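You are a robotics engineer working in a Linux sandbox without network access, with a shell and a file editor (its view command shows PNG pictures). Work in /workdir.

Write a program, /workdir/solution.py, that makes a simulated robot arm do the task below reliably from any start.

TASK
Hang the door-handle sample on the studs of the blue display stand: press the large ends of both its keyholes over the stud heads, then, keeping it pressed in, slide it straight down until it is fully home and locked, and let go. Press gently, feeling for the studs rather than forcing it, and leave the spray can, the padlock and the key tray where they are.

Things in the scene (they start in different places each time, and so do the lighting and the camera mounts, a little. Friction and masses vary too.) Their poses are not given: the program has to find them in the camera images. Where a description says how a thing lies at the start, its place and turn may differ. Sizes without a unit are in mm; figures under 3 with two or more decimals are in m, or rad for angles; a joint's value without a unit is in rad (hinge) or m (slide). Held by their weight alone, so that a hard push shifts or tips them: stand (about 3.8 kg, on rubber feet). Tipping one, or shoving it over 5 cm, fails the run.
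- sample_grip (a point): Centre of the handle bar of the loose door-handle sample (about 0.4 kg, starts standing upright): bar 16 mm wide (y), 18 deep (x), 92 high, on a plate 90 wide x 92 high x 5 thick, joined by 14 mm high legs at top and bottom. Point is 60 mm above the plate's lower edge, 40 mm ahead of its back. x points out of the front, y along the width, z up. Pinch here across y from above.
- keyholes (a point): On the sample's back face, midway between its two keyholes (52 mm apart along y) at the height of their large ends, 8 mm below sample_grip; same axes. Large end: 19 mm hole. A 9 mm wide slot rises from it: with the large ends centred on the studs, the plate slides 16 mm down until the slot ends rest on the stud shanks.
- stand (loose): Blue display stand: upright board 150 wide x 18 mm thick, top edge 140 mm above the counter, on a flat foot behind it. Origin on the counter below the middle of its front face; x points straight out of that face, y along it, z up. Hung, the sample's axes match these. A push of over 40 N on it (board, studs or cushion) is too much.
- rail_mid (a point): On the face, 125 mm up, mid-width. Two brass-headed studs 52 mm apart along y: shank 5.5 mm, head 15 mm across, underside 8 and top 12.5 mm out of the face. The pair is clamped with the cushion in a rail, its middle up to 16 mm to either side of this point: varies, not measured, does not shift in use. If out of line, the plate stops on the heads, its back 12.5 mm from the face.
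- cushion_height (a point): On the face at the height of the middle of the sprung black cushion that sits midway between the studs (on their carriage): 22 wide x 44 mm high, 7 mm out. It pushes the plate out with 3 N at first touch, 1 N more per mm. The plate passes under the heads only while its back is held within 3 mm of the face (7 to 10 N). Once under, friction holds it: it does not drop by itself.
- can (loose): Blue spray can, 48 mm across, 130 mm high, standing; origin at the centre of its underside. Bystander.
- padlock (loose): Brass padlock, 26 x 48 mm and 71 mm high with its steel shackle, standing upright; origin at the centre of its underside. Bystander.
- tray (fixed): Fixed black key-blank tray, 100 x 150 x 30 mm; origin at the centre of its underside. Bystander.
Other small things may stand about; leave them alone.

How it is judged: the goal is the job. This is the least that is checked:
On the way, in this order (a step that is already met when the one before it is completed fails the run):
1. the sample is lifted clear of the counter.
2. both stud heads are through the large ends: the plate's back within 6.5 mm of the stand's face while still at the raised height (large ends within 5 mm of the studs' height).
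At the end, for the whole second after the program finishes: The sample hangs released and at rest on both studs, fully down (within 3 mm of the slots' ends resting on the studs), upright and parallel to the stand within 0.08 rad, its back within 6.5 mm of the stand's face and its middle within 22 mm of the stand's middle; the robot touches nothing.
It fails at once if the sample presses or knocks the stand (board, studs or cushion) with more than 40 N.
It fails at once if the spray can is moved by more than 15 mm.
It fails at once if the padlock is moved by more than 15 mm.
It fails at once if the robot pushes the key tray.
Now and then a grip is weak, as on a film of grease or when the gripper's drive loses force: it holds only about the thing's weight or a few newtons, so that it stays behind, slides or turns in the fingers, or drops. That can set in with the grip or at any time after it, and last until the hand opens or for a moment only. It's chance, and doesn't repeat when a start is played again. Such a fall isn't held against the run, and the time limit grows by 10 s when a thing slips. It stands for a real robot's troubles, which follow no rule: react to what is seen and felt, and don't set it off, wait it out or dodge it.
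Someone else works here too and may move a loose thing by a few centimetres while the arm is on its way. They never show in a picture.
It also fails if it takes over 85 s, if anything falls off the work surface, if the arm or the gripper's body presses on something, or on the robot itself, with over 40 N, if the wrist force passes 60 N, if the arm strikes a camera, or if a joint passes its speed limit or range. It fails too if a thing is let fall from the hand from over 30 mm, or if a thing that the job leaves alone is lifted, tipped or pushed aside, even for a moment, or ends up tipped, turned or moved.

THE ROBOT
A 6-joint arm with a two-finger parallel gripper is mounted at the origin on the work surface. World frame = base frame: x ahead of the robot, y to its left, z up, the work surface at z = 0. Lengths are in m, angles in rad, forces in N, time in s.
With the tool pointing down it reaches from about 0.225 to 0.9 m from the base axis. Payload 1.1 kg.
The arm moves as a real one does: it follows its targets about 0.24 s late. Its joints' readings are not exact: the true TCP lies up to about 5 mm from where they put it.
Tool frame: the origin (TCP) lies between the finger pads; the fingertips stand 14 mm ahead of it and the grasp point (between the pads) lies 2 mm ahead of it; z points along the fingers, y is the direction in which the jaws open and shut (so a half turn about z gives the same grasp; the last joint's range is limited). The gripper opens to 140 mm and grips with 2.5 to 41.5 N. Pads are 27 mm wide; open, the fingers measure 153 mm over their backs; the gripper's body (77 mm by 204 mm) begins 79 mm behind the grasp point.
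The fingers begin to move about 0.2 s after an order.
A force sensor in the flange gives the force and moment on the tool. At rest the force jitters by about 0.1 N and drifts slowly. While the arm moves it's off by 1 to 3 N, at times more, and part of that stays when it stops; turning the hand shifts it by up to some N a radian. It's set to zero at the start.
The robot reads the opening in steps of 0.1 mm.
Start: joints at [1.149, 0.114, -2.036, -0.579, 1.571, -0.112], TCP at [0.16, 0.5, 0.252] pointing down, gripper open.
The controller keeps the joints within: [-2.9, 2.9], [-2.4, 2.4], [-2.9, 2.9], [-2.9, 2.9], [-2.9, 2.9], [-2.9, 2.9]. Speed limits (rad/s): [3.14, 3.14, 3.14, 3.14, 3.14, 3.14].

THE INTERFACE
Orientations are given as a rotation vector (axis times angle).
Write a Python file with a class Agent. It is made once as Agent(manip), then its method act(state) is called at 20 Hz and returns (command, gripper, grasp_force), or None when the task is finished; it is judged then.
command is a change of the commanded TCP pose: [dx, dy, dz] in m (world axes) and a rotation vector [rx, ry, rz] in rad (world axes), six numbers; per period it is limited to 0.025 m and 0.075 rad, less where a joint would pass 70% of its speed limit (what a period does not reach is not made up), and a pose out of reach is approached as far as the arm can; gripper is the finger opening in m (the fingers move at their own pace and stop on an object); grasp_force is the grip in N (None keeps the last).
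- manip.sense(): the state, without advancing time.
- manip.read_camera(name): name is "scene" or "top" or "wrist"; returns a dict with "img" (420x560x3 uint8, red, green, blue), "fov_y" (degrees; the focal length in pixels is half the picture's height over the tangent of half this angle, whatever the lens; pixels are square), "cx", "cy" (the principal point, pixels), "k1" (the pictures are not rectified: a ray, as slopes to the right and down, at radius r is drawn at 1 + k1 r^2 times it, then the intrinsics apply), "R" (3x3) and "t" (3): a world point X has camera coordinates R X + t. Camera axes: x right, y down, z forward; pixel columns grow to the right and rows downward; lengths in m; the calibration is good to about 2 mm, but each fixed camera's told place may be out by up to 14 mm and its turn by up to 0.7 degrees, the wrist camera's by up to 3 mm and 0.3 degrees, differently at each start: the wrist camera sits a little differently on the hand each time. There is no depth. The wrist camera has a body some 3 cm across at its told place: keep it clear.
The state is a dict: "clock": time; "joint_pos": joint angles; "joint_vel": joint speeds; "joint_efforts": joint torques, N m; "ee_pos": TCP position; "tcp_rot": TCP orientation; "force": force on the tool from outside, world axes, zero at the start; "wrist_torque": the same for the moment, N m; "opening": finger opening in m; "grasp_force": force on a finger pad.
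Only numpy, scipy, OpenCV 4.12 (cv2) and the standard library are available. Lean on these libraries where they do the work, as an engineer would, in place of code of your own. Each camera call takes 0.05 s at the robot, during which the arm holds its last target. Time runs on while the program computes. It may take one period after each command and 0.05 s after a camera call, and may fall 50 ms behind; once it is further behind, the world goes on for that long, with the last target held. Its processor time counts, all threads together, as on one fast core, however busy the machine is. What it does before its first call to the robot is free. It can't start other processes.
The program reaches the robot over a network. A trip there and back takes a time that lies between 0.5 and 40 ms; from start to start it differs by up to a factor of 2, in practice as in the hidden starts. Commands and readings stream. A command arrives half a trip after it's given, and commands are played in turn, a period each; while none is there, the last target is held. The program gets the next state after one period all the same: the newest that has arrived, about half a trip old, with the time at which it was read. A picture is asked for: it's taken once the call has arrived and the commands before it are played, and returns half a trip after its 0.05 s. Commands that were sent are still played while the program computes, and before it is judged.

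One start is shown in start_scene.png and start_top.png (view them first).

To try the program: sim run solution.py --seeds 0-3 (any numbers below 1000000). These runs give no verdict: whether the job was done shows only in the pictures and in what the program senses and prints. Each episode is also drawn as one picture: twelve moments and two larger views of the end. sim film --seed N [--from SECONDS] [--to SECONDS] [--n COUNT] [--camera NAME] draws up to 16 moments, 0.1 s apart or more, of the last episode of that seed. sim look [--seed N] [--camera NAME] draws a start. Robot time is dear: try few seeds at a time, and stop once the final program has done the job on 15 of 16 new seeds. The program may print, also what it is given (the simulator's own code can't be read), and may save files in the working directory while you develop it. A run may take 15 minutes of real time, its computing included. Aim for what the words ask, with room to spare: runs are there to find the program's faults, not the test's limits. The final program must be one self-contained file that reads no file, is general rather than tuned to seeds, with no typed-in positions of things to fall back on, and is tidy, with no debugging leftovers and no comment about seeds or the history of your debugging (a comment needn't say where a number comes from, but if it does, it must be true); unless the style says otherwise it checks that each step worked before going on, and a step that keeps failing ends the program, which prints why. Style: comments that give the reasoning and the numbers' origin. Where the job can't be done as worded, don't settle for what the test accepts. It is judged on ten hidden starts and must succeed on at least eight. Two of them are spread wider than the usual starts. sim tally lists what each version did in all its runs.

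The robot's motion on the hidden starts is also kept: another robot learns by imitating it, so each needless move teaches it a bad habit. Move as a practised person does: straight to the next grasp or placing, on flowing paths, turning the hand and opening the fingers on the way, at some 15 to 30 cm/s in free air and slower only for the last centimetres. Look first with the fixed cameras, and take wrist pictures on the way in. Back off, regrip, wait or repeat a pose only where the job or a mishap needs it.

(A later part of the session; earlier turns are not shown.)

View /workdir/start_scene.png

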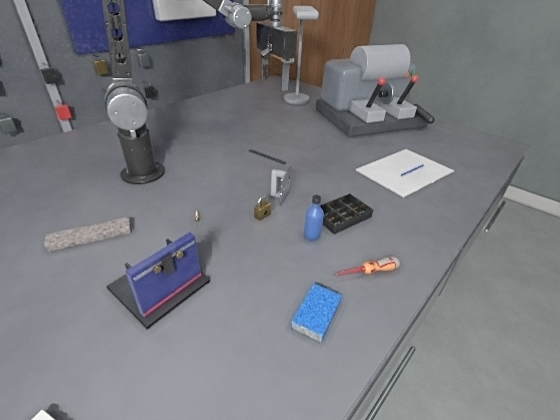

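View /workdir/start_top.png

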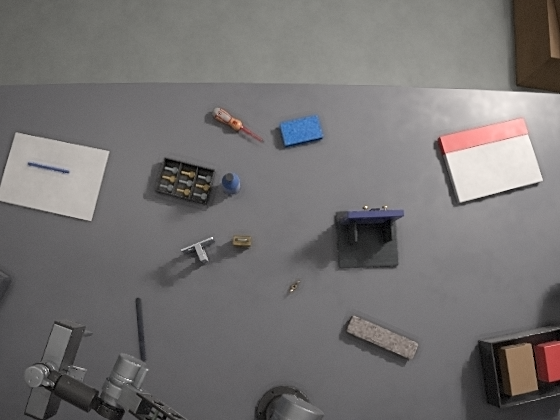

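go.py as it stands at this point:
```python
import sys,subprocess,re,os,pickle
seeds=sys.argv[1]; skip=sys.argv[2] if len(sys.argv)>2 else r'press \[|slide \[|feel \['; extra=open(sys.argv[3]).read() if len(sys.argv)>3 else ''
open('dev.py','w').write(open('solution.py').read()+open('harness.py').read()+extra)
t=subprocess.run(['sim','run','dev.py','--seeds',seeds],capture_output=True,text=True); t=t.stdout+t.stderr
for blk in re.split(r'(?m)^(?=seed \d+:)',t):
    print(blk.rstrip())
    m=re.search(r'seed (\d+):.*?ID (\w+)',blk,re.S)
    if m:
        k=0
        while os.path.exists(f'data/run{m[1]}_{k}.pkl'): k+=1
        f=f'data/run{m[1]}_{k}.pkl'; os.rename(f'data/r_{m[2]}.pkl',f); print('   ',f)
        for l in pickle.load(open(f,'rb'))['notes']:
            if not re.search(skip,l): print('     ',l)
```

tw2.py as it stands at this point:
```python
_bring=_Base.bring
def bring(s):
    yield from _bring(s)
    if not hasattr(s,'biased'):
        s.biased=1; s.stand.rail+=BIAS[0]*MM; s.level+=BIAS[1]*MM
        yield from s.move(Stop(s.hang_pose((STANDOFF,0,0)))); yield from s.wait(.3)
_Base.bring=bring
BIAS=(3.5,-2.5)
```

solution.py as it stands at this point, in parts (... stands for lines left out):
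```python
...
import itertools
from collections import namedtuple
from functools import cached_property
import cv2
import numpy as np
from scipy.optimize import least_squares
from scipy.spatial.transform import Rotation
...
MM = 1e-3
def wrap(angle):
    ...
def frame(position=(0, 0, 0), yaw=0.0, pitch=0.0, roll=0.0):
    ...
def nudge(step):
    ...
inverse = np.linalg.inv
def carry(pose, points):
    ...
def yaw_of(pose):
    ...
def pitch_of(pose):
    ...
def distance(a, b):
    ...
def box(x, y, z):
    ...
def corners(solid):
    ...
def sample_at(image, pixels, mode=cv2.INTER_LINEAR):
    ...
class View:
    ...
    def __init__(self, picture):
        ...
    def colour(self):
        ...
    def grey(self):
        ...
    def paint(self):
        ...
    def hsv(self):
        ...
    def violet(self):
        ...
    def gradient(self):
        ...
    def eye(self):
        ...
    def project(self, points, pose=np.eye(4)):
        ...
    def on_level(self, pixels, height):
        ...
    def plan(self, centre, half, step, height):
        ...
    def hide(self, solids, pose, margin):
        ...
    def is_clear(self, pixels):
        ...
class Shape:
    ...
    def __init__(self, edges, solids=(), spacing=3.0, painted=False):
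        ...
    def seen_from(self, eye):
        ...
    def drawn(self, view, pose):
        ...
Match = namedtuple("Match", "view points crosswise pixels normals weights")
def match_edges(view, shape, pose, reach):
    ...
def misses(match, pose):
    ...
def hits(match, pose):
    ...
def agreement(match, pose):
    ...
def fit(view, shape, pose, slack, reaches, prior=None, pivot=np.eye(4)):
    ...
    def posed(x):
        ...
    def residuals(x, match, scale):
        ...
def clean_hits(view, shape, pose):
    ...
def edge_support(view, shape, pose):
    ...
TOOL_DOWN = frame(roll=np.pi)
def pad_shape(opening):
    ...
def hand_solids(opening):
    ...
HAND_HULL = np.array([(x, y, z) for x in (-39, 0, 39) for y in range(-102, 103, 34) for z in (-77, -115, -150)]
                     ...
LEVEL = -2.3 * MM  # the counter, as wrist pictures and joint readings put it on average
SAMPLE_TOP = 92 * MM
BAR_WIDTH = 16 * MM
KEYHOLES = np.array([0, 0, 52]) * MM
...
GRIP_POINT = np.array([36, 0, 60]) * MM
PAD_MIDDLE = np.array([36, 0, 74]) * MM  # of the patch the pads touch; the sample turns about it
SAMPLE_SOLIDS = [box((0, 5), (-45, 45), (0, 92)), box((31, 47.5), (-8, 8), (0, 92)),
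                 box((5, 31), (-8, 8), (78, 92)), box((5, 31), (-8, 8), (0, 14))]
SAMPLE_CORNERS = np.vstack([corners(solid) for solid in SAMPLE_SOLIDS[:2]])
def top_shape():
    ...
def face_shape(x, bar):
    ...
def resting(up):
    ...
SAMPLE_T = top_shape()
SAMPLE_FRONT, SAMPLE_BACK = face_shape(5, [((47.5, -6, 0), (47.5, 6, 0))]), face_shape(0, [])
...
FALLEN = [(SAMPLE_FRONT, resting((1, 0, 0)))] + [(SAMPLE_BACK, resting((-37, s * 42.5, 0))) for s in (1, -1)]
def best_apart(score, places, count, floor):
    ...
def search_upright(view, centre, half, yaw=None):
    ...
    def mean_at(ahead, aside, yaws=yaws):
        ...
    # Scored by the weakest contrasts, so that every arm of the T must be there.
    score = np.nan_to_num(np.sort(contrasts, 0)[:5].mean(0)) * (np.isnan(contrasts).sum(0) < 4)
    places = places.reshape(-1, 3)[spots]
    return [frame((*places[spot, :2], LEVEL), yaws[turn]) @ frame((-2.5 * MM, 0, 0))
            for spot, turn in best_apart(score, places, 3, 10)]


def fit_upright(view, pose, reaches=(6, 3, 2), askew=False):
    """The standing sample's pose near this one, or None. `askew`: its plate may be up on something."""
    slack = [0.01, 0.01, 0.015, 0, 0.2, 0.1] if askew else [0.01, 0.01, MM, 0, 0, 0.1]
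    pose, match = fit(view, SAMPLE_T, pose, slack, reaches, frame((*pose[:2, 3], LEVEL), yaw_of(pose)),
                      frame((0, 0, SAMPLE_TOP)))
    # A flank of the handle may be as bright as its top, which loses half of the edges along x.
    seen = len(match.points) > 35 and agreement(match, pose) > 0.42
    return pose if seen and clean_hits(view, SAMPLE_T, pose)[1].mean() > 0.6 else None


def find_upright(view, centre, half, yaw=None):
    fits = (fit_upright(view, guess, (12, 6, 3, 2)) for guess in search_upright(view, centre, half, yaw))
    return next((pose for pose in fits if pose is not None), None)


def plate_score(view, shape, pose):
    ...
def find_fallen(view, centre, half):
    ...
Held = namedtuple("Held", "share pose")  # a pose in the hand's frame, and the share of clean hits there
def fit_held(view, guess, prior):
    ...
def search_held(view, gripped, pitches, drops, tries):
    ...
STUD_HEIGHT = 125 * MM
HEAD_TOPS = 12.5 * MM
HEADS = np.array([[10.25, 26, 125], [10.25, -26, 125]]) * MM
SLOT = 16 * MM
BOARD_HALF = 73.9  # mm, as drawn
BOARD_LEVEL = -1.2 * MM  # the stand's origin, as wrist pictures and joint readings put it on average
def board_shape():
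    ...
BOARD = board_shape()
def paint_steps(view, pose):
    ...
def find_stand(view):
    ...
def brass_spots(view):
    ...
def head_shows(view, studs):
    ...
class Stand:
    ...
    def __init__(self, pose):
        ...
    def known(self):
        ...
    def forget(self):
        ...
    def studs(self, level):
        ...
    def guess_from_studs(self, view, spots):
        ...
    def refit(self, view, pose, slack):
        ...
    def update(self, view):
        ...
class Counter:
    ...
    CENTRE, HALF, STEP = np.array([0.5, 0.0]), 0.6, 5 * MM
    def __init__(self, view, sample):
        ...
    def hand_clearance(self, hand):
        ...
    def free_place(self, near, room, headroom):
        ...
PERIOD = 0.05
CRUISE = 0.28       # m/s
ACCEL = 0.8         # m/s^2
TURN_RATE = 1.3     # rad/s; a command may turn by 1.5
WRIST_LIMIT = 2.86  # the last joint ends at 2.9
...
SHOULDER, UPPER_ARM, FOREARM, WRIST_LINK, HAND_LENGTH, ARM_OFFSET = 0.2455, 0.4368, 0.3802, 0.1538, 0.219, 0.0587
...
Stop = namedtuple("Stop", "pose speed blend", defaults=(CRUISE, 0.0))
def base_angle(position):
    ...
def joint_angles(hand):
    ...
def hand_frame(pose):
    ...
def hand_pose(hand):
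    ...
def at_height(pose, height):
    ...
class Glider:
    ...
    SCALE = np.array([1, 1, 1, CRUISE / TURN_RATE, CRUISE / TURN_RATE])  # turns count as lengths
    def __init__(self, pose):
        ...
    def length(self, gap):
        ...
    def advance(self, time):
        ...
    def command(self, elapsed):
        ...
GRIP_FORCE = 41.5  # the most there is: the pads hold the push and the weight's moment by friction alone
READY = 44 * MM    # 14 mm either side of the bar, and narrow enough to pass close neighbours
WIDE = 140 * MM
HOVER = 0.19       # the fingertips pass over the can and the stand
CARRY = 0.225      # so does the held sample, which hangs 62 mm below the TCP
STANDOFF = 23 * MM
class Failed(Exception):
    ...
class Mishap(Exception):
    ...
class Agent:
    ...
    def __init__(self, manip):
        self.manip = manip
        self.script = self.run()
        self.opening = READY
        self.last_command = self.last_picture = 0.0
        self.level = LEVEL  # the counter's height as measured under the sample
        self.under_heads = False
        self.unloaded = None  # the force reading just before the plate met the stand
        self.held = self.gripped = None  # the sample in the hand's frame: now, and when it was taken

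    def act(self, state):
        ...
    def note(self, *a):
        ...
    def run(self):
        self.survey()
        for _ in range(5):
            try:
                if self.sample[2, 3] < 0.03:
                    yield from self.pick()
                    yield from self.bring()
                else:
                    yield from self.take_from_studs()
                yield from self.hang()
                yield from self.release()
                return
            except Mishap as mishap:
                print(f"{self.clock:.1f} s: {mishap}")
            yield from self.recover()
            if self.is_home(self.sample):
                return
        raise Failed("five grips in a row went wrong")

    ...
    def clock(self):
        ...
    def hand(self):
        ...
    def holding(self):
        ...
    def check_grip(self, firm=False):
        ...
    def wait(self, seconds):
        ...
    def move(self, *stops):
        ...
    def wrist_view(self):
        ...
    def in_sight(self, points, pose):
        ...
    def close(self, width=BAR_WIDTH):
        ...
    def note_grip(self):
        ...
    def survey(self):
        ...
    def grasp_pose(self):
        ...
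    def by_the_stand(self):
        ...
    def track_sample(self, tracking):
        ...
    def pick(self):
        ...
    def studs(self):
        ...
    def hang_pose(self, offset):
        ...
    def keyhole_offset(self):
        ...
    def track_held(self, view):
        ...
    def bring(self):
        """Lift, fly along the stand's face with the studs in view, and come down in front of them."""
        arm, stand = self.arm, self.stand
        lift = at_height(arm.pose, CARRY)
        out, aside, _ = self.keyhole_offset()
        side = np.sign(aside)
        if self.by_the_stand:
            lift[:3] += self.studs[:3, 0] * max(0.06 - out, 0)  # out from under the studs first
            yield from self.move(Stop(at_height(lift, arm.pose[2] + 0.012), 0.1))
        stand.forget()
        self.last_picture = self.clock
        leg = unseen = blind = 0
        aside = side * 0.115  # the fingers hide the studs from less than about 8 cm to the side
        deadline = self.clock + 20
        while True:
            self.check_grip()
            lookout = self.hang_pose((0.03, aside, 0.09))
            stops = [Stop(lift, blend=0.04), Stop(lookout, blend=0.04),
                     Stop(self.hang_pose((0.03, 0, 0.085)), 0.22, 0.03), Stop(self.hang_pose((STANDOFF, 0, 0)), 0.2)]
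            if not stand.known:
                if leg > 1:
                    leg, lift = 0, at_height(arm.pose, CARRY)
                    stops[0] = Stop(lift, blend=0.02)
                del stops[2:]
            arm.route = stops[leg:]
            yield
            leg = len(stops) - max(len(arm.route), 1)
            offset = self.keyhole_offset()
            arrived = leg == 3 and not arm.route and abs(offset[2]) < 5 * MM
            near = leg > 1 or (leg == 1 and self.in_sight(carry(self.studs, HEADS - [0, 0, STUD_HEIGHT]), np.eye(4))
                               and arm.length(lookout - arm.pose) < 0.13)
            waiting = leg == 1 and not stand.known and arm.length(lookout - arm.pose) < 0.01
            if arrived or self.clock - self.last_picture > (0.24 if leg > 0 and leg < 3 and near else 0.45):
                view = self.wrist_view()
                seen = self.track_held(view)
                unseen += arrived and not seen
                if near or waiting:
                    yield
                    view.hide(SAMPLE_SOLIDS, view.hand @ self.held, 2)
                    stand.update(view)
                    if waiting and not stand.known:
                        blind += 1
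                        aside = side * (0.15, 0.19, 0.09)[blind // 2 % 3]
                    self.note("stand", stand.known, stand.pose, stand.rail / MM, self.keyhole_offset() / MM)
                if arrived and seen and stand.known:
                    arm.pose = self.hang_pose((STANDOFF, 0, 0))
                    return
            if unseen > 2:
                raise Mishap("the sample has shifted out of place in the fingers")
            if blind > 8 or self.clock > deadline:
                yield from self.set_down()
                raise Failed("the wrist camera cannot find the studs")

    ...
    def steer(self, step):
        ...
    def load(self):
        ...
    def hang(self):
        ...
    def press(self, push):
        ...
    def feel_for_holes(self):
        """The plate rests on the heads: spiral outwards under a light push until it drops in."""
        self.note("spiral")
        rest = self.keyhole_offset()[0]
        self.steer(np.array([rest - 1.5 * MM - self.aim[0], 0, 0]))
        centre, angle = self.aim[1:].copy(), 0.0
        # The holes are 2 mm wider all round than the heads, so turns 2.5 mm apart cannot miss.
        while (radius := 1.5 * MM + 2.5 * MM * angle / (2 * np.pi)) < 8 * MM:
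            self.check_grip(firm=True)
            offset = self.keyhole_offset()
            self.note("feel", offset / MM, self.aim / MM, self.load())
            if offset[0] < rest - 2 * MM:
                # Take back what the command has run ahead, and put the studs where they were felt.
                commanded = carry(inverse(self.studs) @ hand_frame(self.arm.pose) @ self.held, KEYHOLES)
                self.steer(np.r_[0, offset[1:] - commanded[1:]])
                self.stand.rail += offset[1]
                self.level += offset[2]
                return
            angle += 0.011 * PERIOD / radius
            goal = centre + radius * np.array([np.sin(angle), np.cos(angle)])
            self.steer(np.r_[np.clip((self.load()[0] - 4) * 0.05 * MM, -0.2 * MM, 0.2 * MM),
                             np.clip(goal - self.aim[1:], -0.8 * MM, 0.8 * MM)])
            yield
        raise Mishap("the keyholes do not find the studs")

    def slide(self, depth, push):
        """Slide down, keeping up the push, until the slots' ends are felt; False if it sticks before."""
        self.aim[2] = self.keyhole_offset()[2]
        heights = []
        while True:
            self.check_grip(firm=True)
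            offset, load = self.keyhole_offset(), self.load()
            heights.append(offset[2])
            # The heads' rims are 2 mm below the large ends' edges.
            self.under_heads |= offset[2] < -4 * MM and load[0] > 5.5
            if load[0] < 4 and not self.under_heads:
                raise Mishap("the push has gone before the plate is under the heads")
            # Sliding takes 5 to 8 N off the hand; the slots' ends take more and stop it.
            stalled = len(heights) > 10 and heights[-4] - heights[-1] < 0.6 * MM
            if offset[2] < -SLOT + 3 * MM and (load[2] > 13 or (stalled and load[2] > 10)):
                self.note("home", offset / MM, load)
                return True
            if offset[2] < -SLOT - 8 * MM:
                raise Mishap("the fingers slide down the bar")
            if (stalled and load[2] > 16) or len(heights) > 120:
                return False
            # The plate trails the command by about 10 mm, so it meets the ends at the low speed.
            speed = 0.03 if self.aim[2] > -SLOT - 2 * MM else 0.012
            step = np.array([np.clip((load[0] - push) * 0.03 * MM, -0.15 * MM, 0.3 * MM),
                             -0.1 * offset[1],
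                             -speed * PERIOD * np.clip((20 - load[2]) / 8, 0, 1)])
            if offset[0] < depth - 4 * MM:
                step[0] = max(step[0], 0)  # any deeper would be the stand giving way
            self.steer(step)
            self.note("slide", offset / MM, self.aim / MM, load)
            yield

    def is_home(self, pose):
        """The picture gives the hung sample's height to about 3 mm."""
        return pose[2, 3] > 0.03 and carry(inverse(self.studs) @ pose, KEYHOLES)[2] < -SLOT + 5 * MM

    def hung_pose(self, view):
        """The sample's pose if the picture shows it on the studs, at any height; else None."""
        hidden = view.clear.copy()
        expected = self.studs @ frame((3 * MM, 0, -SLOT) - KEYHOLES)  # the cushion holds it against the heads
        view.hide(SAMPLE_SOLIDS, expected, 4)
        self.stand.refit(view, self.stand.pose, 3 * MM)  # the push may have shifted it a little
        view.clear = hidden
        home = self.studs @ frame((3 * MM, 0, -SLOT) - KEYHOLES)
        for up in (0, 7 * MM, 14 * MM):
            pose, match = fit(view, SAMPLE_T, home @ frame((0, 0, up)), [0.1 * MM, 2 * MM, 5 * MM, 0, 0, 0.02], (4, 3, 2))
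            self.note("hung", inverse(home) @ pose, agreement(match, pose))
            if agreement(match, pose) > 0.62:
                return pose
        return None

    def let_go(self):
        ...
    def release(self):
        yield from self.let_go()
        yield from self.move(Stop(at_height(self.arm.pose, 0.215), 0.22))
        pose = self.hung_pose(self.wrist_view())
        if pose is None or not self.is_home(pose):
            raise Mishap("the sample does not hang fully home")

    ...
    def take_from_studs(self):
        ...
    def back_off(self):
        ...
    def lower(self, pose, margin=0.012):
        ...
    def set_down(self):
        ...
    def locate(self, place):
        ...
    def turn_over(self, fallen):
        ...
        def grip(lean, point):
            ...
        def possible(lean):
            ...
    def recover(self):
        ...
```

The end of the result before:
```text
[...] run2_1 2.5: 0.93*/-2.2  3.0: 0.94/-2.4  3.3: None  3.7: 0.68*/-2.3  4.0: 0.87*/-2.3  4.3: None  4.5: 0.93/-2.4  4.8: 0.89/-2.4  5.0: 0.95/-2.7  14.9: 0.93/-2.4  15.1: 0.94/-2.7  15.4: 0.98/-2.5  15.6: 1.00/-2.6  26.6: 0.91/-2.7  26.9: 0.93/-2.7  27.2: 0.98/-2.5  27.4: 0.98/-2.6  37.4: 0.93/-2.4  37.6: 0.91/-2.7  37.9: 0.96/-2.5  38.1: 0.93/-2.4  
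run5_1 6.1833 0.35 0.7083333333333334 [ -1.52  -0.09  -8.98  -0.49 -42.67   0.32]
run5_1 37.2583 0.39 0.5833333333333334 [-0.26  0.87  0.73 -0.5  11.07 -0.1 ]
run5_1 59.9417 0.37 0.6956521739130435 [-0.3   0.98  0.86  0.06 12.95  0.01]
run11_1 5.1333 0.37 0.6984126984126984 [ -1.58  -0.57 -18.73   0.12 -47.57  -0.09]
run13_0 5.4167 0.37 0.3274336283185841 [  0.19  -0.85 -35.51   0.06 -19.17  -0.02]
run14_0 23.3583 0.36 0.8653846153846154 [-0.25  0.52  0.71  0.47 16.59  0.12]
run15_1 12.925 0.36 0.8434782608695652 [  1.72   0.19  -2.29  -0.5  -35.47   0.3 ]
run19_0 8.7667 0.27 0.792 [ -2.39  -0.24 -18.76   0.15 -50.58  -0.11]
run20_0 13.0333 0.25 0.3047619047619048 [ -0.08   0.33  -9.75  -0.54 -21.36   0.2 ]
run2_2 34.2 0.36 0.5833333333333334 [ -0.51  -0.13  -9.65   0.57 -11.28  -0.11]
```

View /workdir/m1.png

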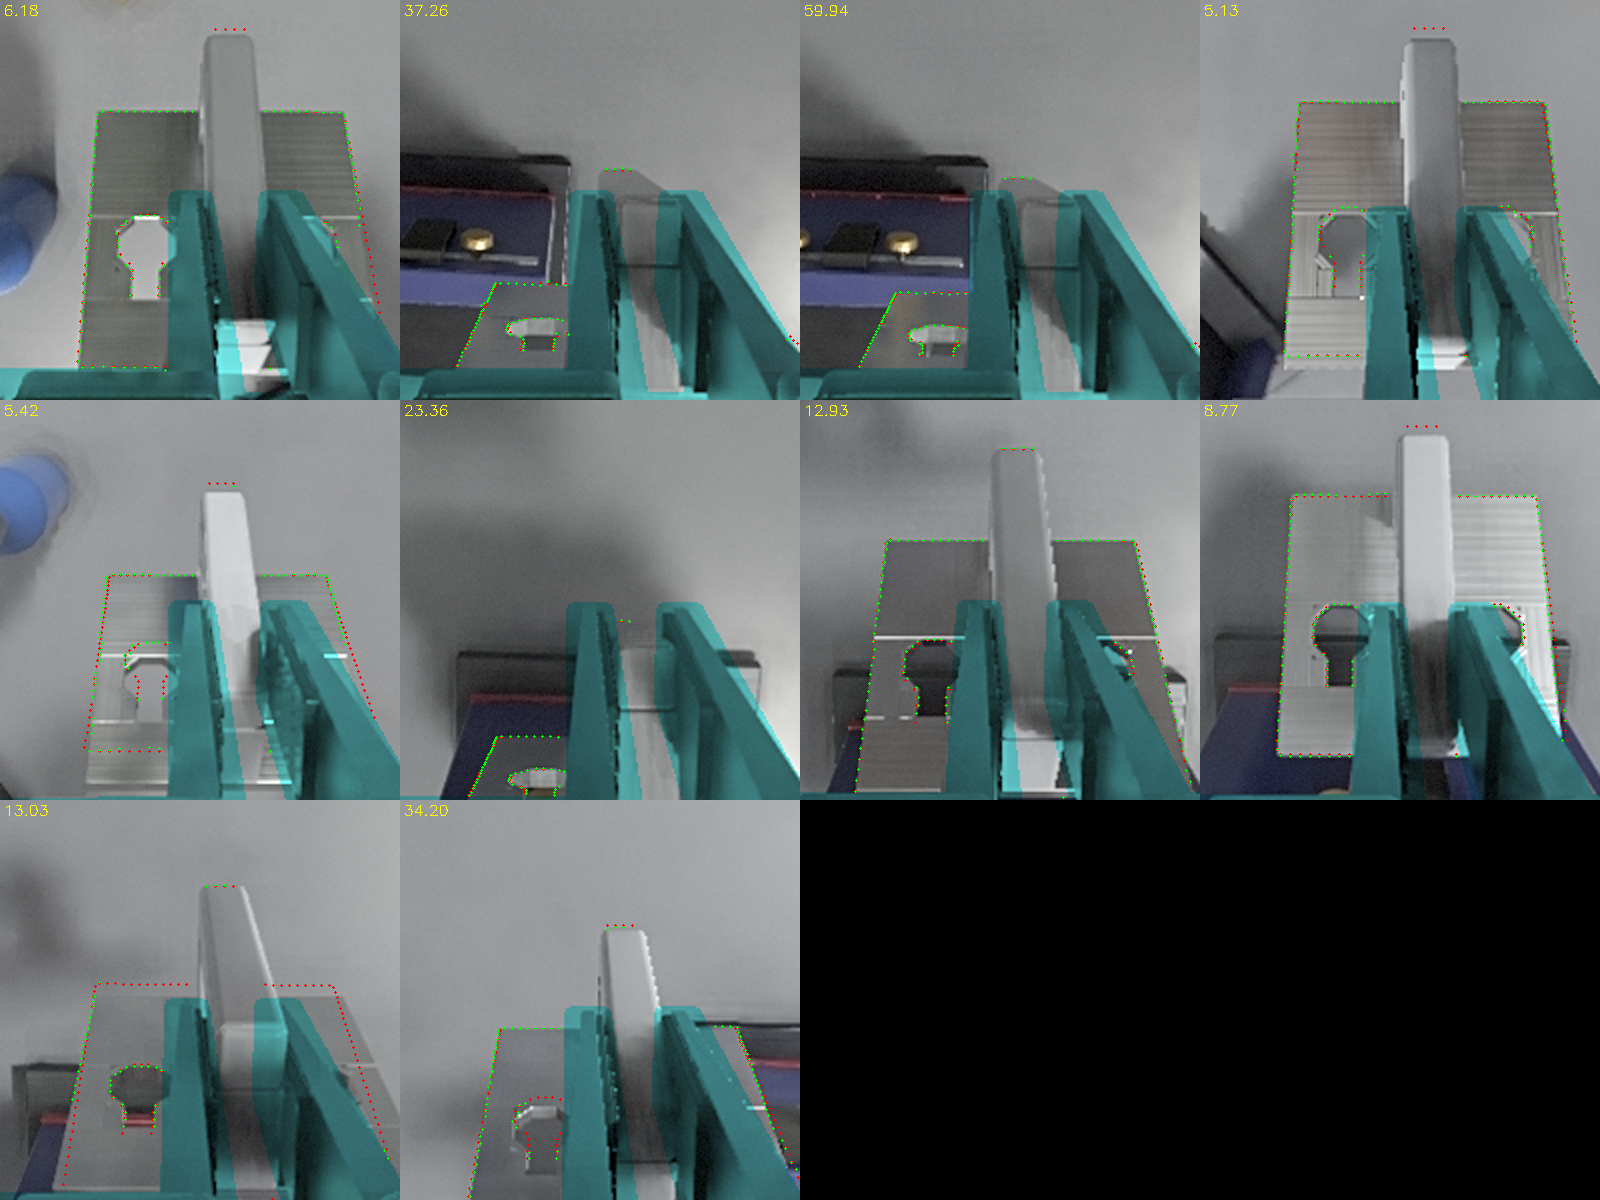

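```bash
cd /workdir && python3 - <<'E'
s=open('solution.py').read()
def rep(a,b,n=1):
    global s
    assert s.count(a)==n,(a,s.count(a)); s=s.replace(a,b)
rep('reaches=(6, 3, 2), askew=False):','reaches=(6, 3, 2), least=0.62, askew=False):')
rep('''    # A flank of the handle may be as bright as its top, which loses half of the edges along x.
    seen = len(match.points) > 35 and agreement(match, pose) > 0.42
''','''    seen = len(match.points) > 35 and agreement(match, pose) > least
''')
rep('[1].mean() > 0.6 else None','[1].mean() > 0.66 else None')
rep('''    fits = (fit_upright(view, guess, (12, 6, 3, 2)) for''','''    # A flank of the handle may be as bright as its top, which loses half of the edges
    # along x. The search has vouched for the place, so that is let pass here.
    fits = (fit_upright(view, guess, (12, 6, 3, 2), 0.42) for''')
open('solution.py','w').write(s)
import pickle,numpy as np
np.set_printoptions(precision=2,suppress=True,linewidth=200)
for r,a,b in (('run2_2',32.4,33.5),('run10_0',9.9,10.6)):
  L=pickle.load(open(f'data/{r}.pkl','rb'))['log']
  for p,l in zip(L,L[1:]):
    if a<l['clock']<b: print(round(l['clock'],2),(np.array(l['ee_pos'])-p['ee_pos'])/(l['clock']-p['clock']),np.array(l['joint_vel']),np.array(l['force']),np.array(l['wrist_torque']),round(l['opening']*1e3,1),round(l['grasp_force'],2))
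E
```

```text
32.5 [-0.05 -0.25 -0.01] [-0.39 -0.16 -0.27 -0.1  -0.04 -1.64] [-3.52  0.85 -4.57] [-0.2   0.03  0.01] 15.8 41.39
32.55 [-0.05 -0.23 -0.02] [-0.33 -0.13 -0.22 -0.08 -0.01 -1.39] [-3.89  0.67 -4.62] [-0.31  0.03 -0.  ] 15.8 41.39
32.6 [-0.04 -0.19 -0.02] [-0.31 -0.11 -0.2  -0.1  -0.   -1.4 ] [-3.03  1.01 -5.15] [-0.12  0.    0.  ] 15.8 41.39
32.65 [-0.04 -0.19 -0.02] [-0.33 -0.1  -0.2  -0.11 -0.01 -1.5 ] [-3.6   1.71 -5.86] [-0.06 -0.03 -0.02] 15.8 41.39
32.7 [-0.04 -0.21 -0.02] [-0.36 -0.1  -0.21 -0.12 -0.02 -1.61] [-3.87  1.92 -5.15] [-0.06 -0.05 -0.01] 15.8 41.39
32.75 [-0.04 -0.22 -0.02] [-0.39 -0.1  -0.22 -0.13 -0.02 -1.7 ] [-3.19  1.45 -4.54] [-0.08 -0.03 -0.02] 15.8 41.39
32.8 [-0.05 -0.24 -0.02] [-0.42 -0.1  -0.21 -0.13 -0.02 -1.76] [-3.22  1.06 -4.9 ] [-0.09 -0.04 -0.03] 15.8 41.39
32.85 [-0.05 -0.25 -0.03] [-0.43 -0.09 -0.21 -0.14 -0.01 -1.81] [-3.94  1.96 -4.46] [-0.1  -0.04 -0.02] 15.8 41.39
32.96 [-0.05 -0.25 -0.03] [-0.43 -0.07 -0.18 -0.14 -0.02 -1.71] [-4.57  0.41 -5.56] [-0.2  -0.04 -0.02] 15.8 41.39
33.01 [-0.05 -0.23 -0.02] [-0.36 -0.05 -0.14 -0.11  0.   -1.44] [-2.9  -0.86 -5.23] [-0.29 -0.02 -0.01] 15.8 41.39
33.06 [-0.04 -0.19 -0.02] [-0.34 -0.04 -0.12 -0.11  0.   -1.44] [-3.34  0.26 -5.29] [-0.1  -0.04 -0.03] 15.8 41.39
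33.11 [-0.04 -0.19 -0.02] [-0.36 -0.03 -0.11 -0.12 -0.   -1.52] [-3.29  1.18 -5.66] [ 0.07 -0.1  -0.04] 15.8 41.5
33.16 [-0.04 -0.21 -0.02] [-0.39 -0.03 -0.12 -0.12  0.   -1.63] [-2.98  0.73 -4.84] [ 0.01 -0.09 -0.04] 15.8 41.5
33.21 [-0.04 -0.23 -0.02] [-0.42 -0.01 -0.11 -0.13  0.01 -1.72] [-1.45  0.48 -6.21] [-0.03 -0.05 -0.02] 15.8 41.5
33.26 [-0.05 -0.24 -0.03] [-0.45 -0.   -0.11 -0.13  0.01 -1.78] [-2.54  0.44 -4.88] [-0.05 -0.07 -0.03] 15.8 41.5
33.31 [-0.05 -0.25 -0.03] [-0.46 -0.   -0.09 -0.13  0.01 -1.82] [-2.77  0.25 -6.92] [-0.06 -0.08 -0.02] 15.8 41.5
33.42 [-0.05 -0.25 -0.02] [-0.46  0.02 -0.06 -0.12  0.01 -1.72] [-2.44 -0.76 -4.63] [-0.12 -0.05 -0.02] 15.8 41.5
33.47 [-0.05 -0.23 -0.02] [-0.38  0.03 -0.04 -0.09  0.03 -1.44] [-2.28 -1.41 -4.01] [-0.23 -0.02 -0.03] 15.8 41.5
9.94 [-0.01 -0.1   0.  ] [-0.12  0.01  0.02  0.    0.   -0.13] [ 1.84  1.47 -3.83] [-0.1  -0.02 -0.01] 15.8 41.49
9.99 [-0.02 -0.09 -0.  ] [-0.13  0.01  0.01 -0.    0.01 -0.16] [ 1.73  2.68 -4.29] [ 0.02 -0.06 -0.02] 15.8 41.49
10.04 [-0.03 -0.12 -0.01] [-0.21  0.02  0.01  0.    0.01 -0.24] [ 2.05  4.11 -4.87] [ 0.16 -0.09 -0.03] 15.8 41.49
10.16 [-0.05 -0.21 -0.01] [-0.32  0.03  0.03  0.01  0.01 -0.25] [ 0.88 -0.77 -2.95] [-0.44  0.2  -0.09] 15.8 41.53
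10.21 [-0.05 -0.21 -0.01] [-0.25  0.03  0.02  0.04 -0.02 -0.22] [ 2.36  1.31 -3.83] [-0.1   0.13 -0.02] 15.8 41.5
10.26 [-0.05 -0.17 -0.01] [-0.22  0.03  0.03 -0.    0.01 -0.23] [ 1.21  1.38 -3.52] [-0.03  0.06 -0.01] 15.8 41.5
10.31 [-0.04 -0.17 -0.01] [-0.26  0.04  0.04  0.    0.01 -0.28] [ 2.44  2.83 -3.88] [ 0.06 -0.1  -0.03] 15.8 41.5
10.36 [-0.05 -0.21 -0.02] [-0.29  0.06  0.04 -0.03 -0.   -0.29] [ 2.68  2.29 -4.38] [-0.03 -0.02 -0.03] 15.8 41.5
10.41 [-0.05 -0.22 -0.03] [-0.28  0.08  0.01 -0.09 -0.   -0.27] [ 3.3   1.29 -4.13] [-0.11 -0.03 -0.02] 15.8 41.5
10.46 [-0.05 -0.2  -0.05] [-0.25  0.1  -0.   -0.12 -0.   -0.23] [ 2.98 -0.05 -4.6 ] [-0.15  0.02 -0.01] 15.8 41.5
10.51 [-0.04 -0.17 -0.06] [-0.2   0.11 -0.04 -0.18 -0.   -0.19] [ 2.35 -0.27 -3.33] [-0.19 -0.    0.01] 15.8 41.5
```

```bash
cd /workdir && python3 - <<'E'
s=open('solution.py').read()
def rep(a,b,n=1):
    global s
    assert s.count(a)==n,(a,s.count(a)); s=s.replace(a,b)
rep('''            if arrived or self.clock - self.last_picture > (0.24 if leg > 0 and leg < 3 and near else 0.45):
''','''            # Each picture holds the arm for a moment, so they are few until the studs come into view.
            if arrived or self.clock - self.last_picture > (0.45, 0.24 if near else 0.9, 0.24, 0.45)[leg]:
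''')
open('solution.py','w').write(s)
E
sed -i 's/BIAS=(3.5,-2.5)/BIAS=(-4.5,2.5)/' tw2.py
cat > tw5.py <<'E'
_slide=_Base.slide
def slide(s,d,p):
    g=_slide(s,d,p)
    if hasattr(s,'cut'): return (yield from g)
    s.cut=1
    for _ in g:
        if s.keyhole_offset()[2]<-4.2*MM: return True
        yield
_Base.slide=slide
E
S='press \[|slide \[|held|stand [TF]|sample \[|mount|top'
python3 go.py 21 "$S" tw2.py; python3 go.py 22 "$S" tw5.py; python3 go.py 2 "$S" tw4.py
```

```text

seed 21: ran (17.17 s)
  peaks (forces smoothed over 0.04 s; joint_speed as a share of its limit): {'wrist_N': 13.21, 'joint_speed': 0.43}
  printed:
    ID e8dee918
seed 21 drawn, picture: /workdir/pics/film_59_21.png
1 run
    data/run21_0.pkl
      0.0 >> pick
      3.825 closed 0.0158 41.5117
      3.825 >> bring/bring
      8.0917 >> bring
      8.5417 >> hang/press
      9.4417 spiral
      9.4417 feel [12.71 -0.03  1.7 ] [11.21  1.15 -0.3 ] [ 6.82  0.2  -0.63]
      9.4417 >> hang/press/feel_for_holes
      9.4917 feel [12.66 -0.07  2.15] [11.35  1.69  0.5 ] [ 8.12  0.25 -0.16]
      9.5417 feel [12.61 -0.07  2.52] [11.55  2.21  0.95] [ 8.68  0.28 -0.57]
      9.5917 feel [12.64 -0.08  2.78] [11.75  2.66  0.64] [ 7.95  0.12 -0.29]
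      9.6417 feel [12.65 -0.08  2.78] [11.95  2.98  0.21] [ 7.5   0.43 -0.79]
      9.6917 feel [12.67 -0.1   2.88] [12.13  3.17 -0.31] [ 6.92  0.5  -0.44]
      9.7417 feel [12.72 -0.11  3.05] [12.27  3.21 -0.85] [ 5.73  0.7  -0.37]
      9.7917 feel [12.77 -0.11  3.07] [12.36  3.1  -1.39] [ 4.42  0.29 -0.4 ]
      9.8417 feel [12.83 -0.09  2.9 ] [12.38  2.87 -1.88] [3.58 0.05 0.82]
      9.8917 feel [12.82  0.06  2.46] [12.36  2.52 -2.3 ] [ 3.85 -0.06  0.12]
      9.9417 feel [12.82  0.28  1.78] [12.35  2.09 -2.63] [3.94 0.   0.36]
      9.9917 feel [12.8   0.51  0.98] [12.35  1.59 -2.87] [4.79 0.4  0.58]
      10.0417 feel [12.77  0.66  0.22] [12.39  1.06 -2.99] [5.14 0.61 0.76]
      10.0917 feel [12.75  0.71 -0.42] [12.45  0.51 -2.99] [5.47 0.31 1.34]
      10.1417 feel [12.74  0.71 -0.89] [12.52 -0.03 -2.89] [ 5.49 -0.14  1.37]
      10.1917 feel [12.75  0.7  -1.22] [12.59 -0.54 -2.69] [ 5.47 -0.34  1.39]
      10.2417 feel [12.75  0.68 -1.47] [12.67 -1.   -2.39] [ 4.87 -0.16  1.29]
      10.2917 feel [12.77  0.65 -1.64] [12.71 -1.39 -2.02] [5.02 0.37 0.88]
      10.3417 feel [12.79  0.53 -1.73] [12.76 -1.72 -1.57] [4.58 0.78 0.35]
      10.3917 feel [12.82  0.22 -1.77] [12.79 -1.96 -1.08] [4.29 1.05 0.27]
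      10.4417 feel [12.88 -0.27 -1.7 ] [12.8  -2.12 -0.56] [4.54 0.67 0.27]
      10.4917 feel [12.89 -0.83 -1.58] [12.83 -2.18 -0.01] [4.33 0.35 0.05]
      10.5417 feel [12.9  -1.39 -1.42] [12.85 -2.15  0.53] [4.85 0.46 0.4 ]
      10.5917 feel [12.9  -1.91 -1.28] [12.89 -2.04  1.07] [4.63 0.94 0.07]
      10.6417 feel [12.89 -2.31 -1.14] [12.92 -1.84  1.58] [ 5.01  0.99 -0.01]
      10.6917 feel [12.87 -2.6  -0.87] [12.97 -1.57  2.05] [ 5.23  0.82 -0.36]
      10.7417 feel [12.87 -2.82 -0.44] [13.03 -1.22  2.48] [ 5.24  0.68 -0.02]
      10.7917 feel [12.87 -2.93  0.04] [13.1  -0.82  2.85] [ 5.02  0.46 -0.13]
      10.8417 feel [12.88 -2.96  0.53] [13.15 -0.36  3.16] [ 4.52  0.34 -0.38]
      10.8917 feel [12.89 -2.97  0.99] [13.17  0.13  3.39] [ 4.81  0.28 -0.53]
      10.9417 feel [12.89 -2.97  1.41] [13.21  0.66  3.56] [ 4.69  0.06 -0.61]
      10.9917 feel [12.88 -2.96  1.83] [13.25  1.2   3.64] [ 4.17  0.17 -0.35]
      11.0417 feel [12.87 -2.93  2.27] [13.26  1.75  3.66] [ 4.16 -0.17 -0.33]
      11.0917 feel [12.88 -2.76  2.73] [13.27  2.29  3.59] [ 4.16 -0.44 -0.19]
      11.1417 feel [12.9  -2.35  3.14] [13.27  2.82  3.45] [ 3.66 -0.65 -0.13]
      11.1917 feel [12.92 -1.74  3.44] [13.26  3.33  3.25] [ 3.3  -0.64 -0.17]
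      11.2417 feel [12.95 -1.02  3.65] [13.22  3.81  2.97] [ 2.93 -0.39  0.23]
      11.2917 feel [12.99 -0.26  3.75] [13.17  4.24  2.64] [ 2.75 -0.43 -0.07]
      11.3417 feel [13.03  0.49  3.75] [13.1   4.63  2.26] [ 1.88 -0.11 -0.06]
      11.3917 feel [13.07  1.2   3.73] [13.    4.97  1.82] [ 1.7  -0.2   0.06]
      11.4417 feel [13.09  1.85  3.7 ] [12.88  5.25  1.35] [ 1.43 -0.41 -0.01]
      11.4917 feel [13.04  2.48  3.59] [12.76  5.47  0.85] [ 1.85 -0.64  0.3 ]
      11.5417 feel [13.06  2.97  3.48] [12.65  5.63  0.32] [ 1.75 -0.11  0.24]
      11.5917 feel [13.04  3.4   3.29] [12.54  5.72 -0.22] [ 1.51 -0.07  0.46]
      11.6417 feel [13.04  3.75  3.11] [12.41  5.75 -0.77] [ 1.36 -0.33  0.5 ]
      11.6917 feel [13.02  4.04  2.77] [12.28  5.71 -1.31] [ 1.61 -0.18  0.39]
      11.7417 feel [12.99  4.27  2.26] [12.16  5.6  -1.85] [ 1.84 -0.22  0.83]
      11.7917 feel [12.95  4.42  1.67] [12.05  5.44 -2.38] [ 2.42 -0.52  1.02]
      11.8417 feel [12.88  4.5   1.03] [11.97  5.21 -2.88] [ 2.38 -0.33  1.13]
      11.8917 feel [12.74  4.53  0.33] [11.89  4.93 -3.35] [ 1.91 -0.52  0.92]
      11.9417 feel [12.35  4.57 -0.51] [11.79  4.59 -3.78] [-0.07 -0.4   1.29]
      11.9917 feel [11.55  4.71 -1.72] [11.59  4.21 -4.18] [-0.41 -0.2   0.66]
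      12.0417 feel [11.16  4.77 -2.68] [11.39  3.79 -4.53] [-0.26  0.26  0.69]
      12.0917 feel [11.15  4.75 -3.21] [11.19  3.33 -4.83] [-0.13 -0.08  0.89]
      12.1417 feel [11.27  4.72 -3.5 ] [10.99  2.85 -5.08] [-0.15  0.01  0.89]
      12.1917 feel [11.34  4.54 -3.71] [10.79  2.33 -5.28] [-0.32  0.35  0.72]
      12.2417 feel [11.33  4.12 -3.91] [10.59  1.8  -5.42] [-0.26  0.44  0.98]
      12.2917 feel [11.23  3.55 -4.13] [10.39  1.26 -5.5 ] [-0.03  0.34  0.7 ]
      12.3417 feel [11.08  2.91 -4.35] [10.19  0.71 -5.53] [-0.52  0.05  0.24]
      12.3917 feel [10.97  2.43 -4.5 ] [ 9.99  0.16 -5.49] [-0.22  1.94  1.2 ]
      12.4417 feel [11.04  2.26 -4.51] [ 9.79 -0.38 -5.4 ] [-0.4   3.    2.33]
      12.4917 feel [11.08  2.11 -4.52] [ 9.59 -0.91 -5.26] [-0.23  4.27  3.02]
      12.5417 feel [11.08  1.99 -4.55] [ 9.39 -1.42 -5.06] [0.11 5.52 4.04]
      12.5917 feel [11.07  1.9  -4.59] [ 9.19 -1.91 -4.81] [0.86 6.74 4.55]
      12.6417 feel [11.03  1.82 -4.55] [ 9.04 -2.37 -4.51] [0.41 7.66 4.4 ]
      12.6917 feel [10.93  1.74 -4.44] [ 8.86 -2.8  -4.17] [0.59 8.04 4.26]
      12.7417 feel [10.8   1.67 -4.34] [ 8.69 -3.19 -3.78] [0.82 8.79 3.77]
      12.7917 feel [10.64  1.61 -4.23] [ 8.53 -3.55 -3.36] [1.11 9.5  3.67]
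      12.7917 >> hang/press
      13.5417 >> hang/slide
      14.8083 home [  2.76   0.68 -15.46] [ 5.21  5.08 11.9 ]
      14.8083 >> release/let_go
      15.0583 >> release
      15.8083 hung [-0.    0.51 -0.41  0.49  0.    0.  ] 0.7222
      15.8083 >> 

seed 22: ran (11.91 s)
  peaks (forces smoothed over 0.04 s; joint_speed as a share of its limit): {'wrist_N': 15.6, 'joint_speed': 0.54}
  printed:
    ID 52d6a8d8
seed 22 drawn, picture: /workdir/pics/film_60_22.png
1 run
    data/run22_0.pkl
      0.0 >> pick
      3.8 closed 0.0158 41.5007
      3.8 >> bring
      7.4417 >> hang/press
      8.9417 >> hang/slide
      9.6 >> release/let_go
      9.85 >> release
      10.55 hung [-0.   -1.51  3.36 -0.02  0.    0.  ] 1.0
      10.55 >> 

seed 2: ran (13.57 s)
  peaks (forces smoothed over 0.04 s; joint_speed as a share of its limit): {'wrist_N': 16.66, 'joint_speed': 0.6}; upsets: ['sample was moved 19 mm at 3.0 s']
  printed:
    ID 0ebcaba0
seed 2 drawn, picture: /workdir/pics/film_61_2.png
1 run
    data/run2_3.pkl
      0.0 >> pick
      4.45 closed 0.0158 41.5337
      4.45 >> bring
      8.7083 >> hang/press
      10.1583 >> hang/slide
      11.2167 home [  4.94  -1.26 -14.48] [ 5.45  3.28 13.57]
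      11.2167 >> release/let_go
      11.4667 >> release
      12.2167 hung [ 0.   -1.47 -2.76  0.05  0.    0.  ] 1.0
      12.2167 >>
```

```bash
cd /workdir && python3 - <<'E'
s=open('solution.py').read()
def rep(a,b,n=1):
    global s
    assert s.count(a)==n,(a,s.count(a)); s=s.replace(a,b)
rep('''            if offset[0] < rest - 2 * MM:
''','''            if offset[0] < rest - (MM if self.load()[0] < 1 else 2 * MM):
''')
rep('''    def is_home(self, pose):
        """The picture gives the hung sample's height to about 3 mm."""
        return pose[2, 3] > 0.03 and carry(inverse(self.studs) @ pose, KEYHOLES)[2] < -SLOT + 5 * MM
''','''    def is_home(self, pose, felt):
        """Pictures put a sample that is home 0 to 3 mm below where it should be.

        If the slots' ends were `felt` they need only bear that out; if not, any doubt is worth a regrip.
        """
        return pose[2, 3] > 0.03 and carry(inverse(self.studs) @ pose, KEYHOLES)[2] < -SLOT + (2 * MM if felt else 0)
''')
rep('if self.is_home(self.sample):','if self.is_home(self.sample, felt=False):')
rep('not self.is_home(pose):','not self.is_home(pose, felt=True):')
open('solution.py','w').write(s)
E
sed -i 's/BIAS=(-4.5,2.5)/BIAS=(3,4)/' tw2.py
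S='press \[|slide \[|feel \[|held|stand [TF]|sample \[|mount|top'
python3 go.py 23 "$S" tw2.py; python3 go.py 22 "$S" tw5.py
```

```text

seed 23: ran (19.19 s)
  peaks (forces smoothed over 0.04 s; joint_speed as a share of its limit): {'wrist_N': 17.83, 'joint_speed': 0.42}; upsets: ['sample was moved 27 mm at 1.6 s']
  printed:
    4.3 s: the sample has left the fingers
    ID f47466d1
seed 23 drawn, picture: /workdir/pics/film_62_23.png
1 run
    data/run23_0.pkl
      0.0 >> pick
      3.75 closed 0.0158 41.51
      3.75 >> bring/bring
      4.3167 >> recover/locate
      5.2167 locate [556.12 147.58  -2.38 143.93   0.     0.  ]
      5.2167 >> pick
      7.1167 closed 0.0158 41.5143
      7.1167 >> bring/bring
      11.875 >> bring
      12.325 >> hang/press
      13.225 spiral
      13.225 >> hang/press/feel_for_holes
      14.275 >> hang/press
      15.325 >> hang/slide
      16.8333 home [  3.31   0.4  -18.4 ] [ 5.3   0.23 13.36]
      16.8333 >> release/let_go
      17.0833 >> release
      17.8333 hung [ 0.    0.18 -3.42 -0.09  0.    0.  ] 0.7222
      17.8333 >> 

seed 22: ran (16.49 s)
  peaks (forces smoothed over 0.04 s; joint_speed as a share of its limit): {'wrist_N': 17.02, 'joint_speed': 0.54}
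  printed:
    10.6 s: the sample does not hang fully home
    ID 560cac9f
seed 22 drawn, picture: /workdir/pics/film_63_22.png
1 run
    data/run22_1.pkl
      0.0 >> pick
      3.8 closed 0.0158 41.5007
      3.8 >> bring
      7.4417 >> hang/press
      8.9417 >> hang/slide
      9.6 >> release/let_go
      9.85 >> release
      10.55 hung [-0.01 -1.21  4.33 -0.01  0.    0.  ] 1.0
      10.55 >> recover/locate
      11.3583 hung [ 0.   -1.42  4.1  -0.22  0.    0.  ] 1.0
      11.3583 locate [ 583.53 -247.35   58.63    6.41    0.      0.  ]
      11.3583 >> take_from_studs
      12.825 closed 0.0158 41.4906
      12.825 >> hang/press
      13.275 >> hang/slide/slide
      14.125 home [  1.75  -0.49 -18.53] [ 6.06  3.56 10.77]
      14.125 >> release/let_go
      14.375 >> release
      15.125 hung [ 0.   -1.08 -1.5   0.23  0.    0.  ] 1.0
      15.125 >>
```

```bash
cd /workdir && python3 - <<'E'
s=open('solution.py').read()
def rep(a,b,n=1):
    global s
    assert s.count(a)==n,(a,s.count(a)); s=s.replace(a,b)
a=s.index('    def is_home'); b=s.index('    def hung_pose')
s=s[:a]+'''    def is_home(self, pose):
        """Pictures put a sample that is home 0 to 3 mm below where it should be.

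        Any doubt is worth a regrip, but less so each time that the slots' ends have been felt.
        """
        height = carry(inverse(self.studs) @ pose, KEYHOLES)[2]
        return pose[2, 3] > 0.03 and height < -SLOT + 2 * MM * self.ends_felt

'''+s[b:]
rep(', felt=False)',')'); rep(', felt=True)',')')
rep('''                self.note("home", offset / MM, load)
''','''                self.note("home", offset / MM, load)
                self.ends_felt += 1
''')
rep('''        self.under_heads = False
        self.unloaded''','''        self.under_heads, self.ends_felt = False, 0
        self.unloaded''')
open('solution.py','w').write(s)
E
cat > sp.py <<'E'
import pickle,numpy as np,cv2,sys
rows=[]
for r in sys.argv[1:]:
    L=pickle.load(open(f'data/{r}.pkl','rb'))['log']; t=np.array([l['clock'] for l in L]); P=np.array([l['ee_pos'] for l in L])
    v=np.linalg.norm(np.diff(P,axis=0),axis=1)/np.maximum(np.diff(t),1e-3); w=np.abs([l['joint_vel'][5] for l in L])
    im=np.full((300,1500,3),255,np.uint8)
    for y in (.1,.2,.3): cv2.line(im,(0,int(290-y*900)),(1100,int(290-y*900)),(220,220,220))
    for x in range(16): cv2.putText(im,str(x),(x*75,298),0,.4,(0,0,0))
    for a,b,c in ((t[1:],v*900,(0,0,255)),(t,P[:,2]*900,(255,0,0)),(t,w*100,(0,160,0))): cv2.polylines(im,[np.c_[a*75,290-b].astype(np.int32)],False,c,1,cv2.LINE_AA)
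    cv2.polylines(im,[np.c_[1330-P[:,1]*400,330-P[:,0]*400].astype(np.int32)],False,(0,0,0),1,cv2.LINE_AA); cv2.putText(im,r,(5,15),0,.5,(0,0,0))
    rows.append(im)
cv2.imwrite('m1.png',np.vstack(rows))
E
python3 sp.py run22_0 run2_3 run18_0 run17_0
```

View /workdir/m1.png

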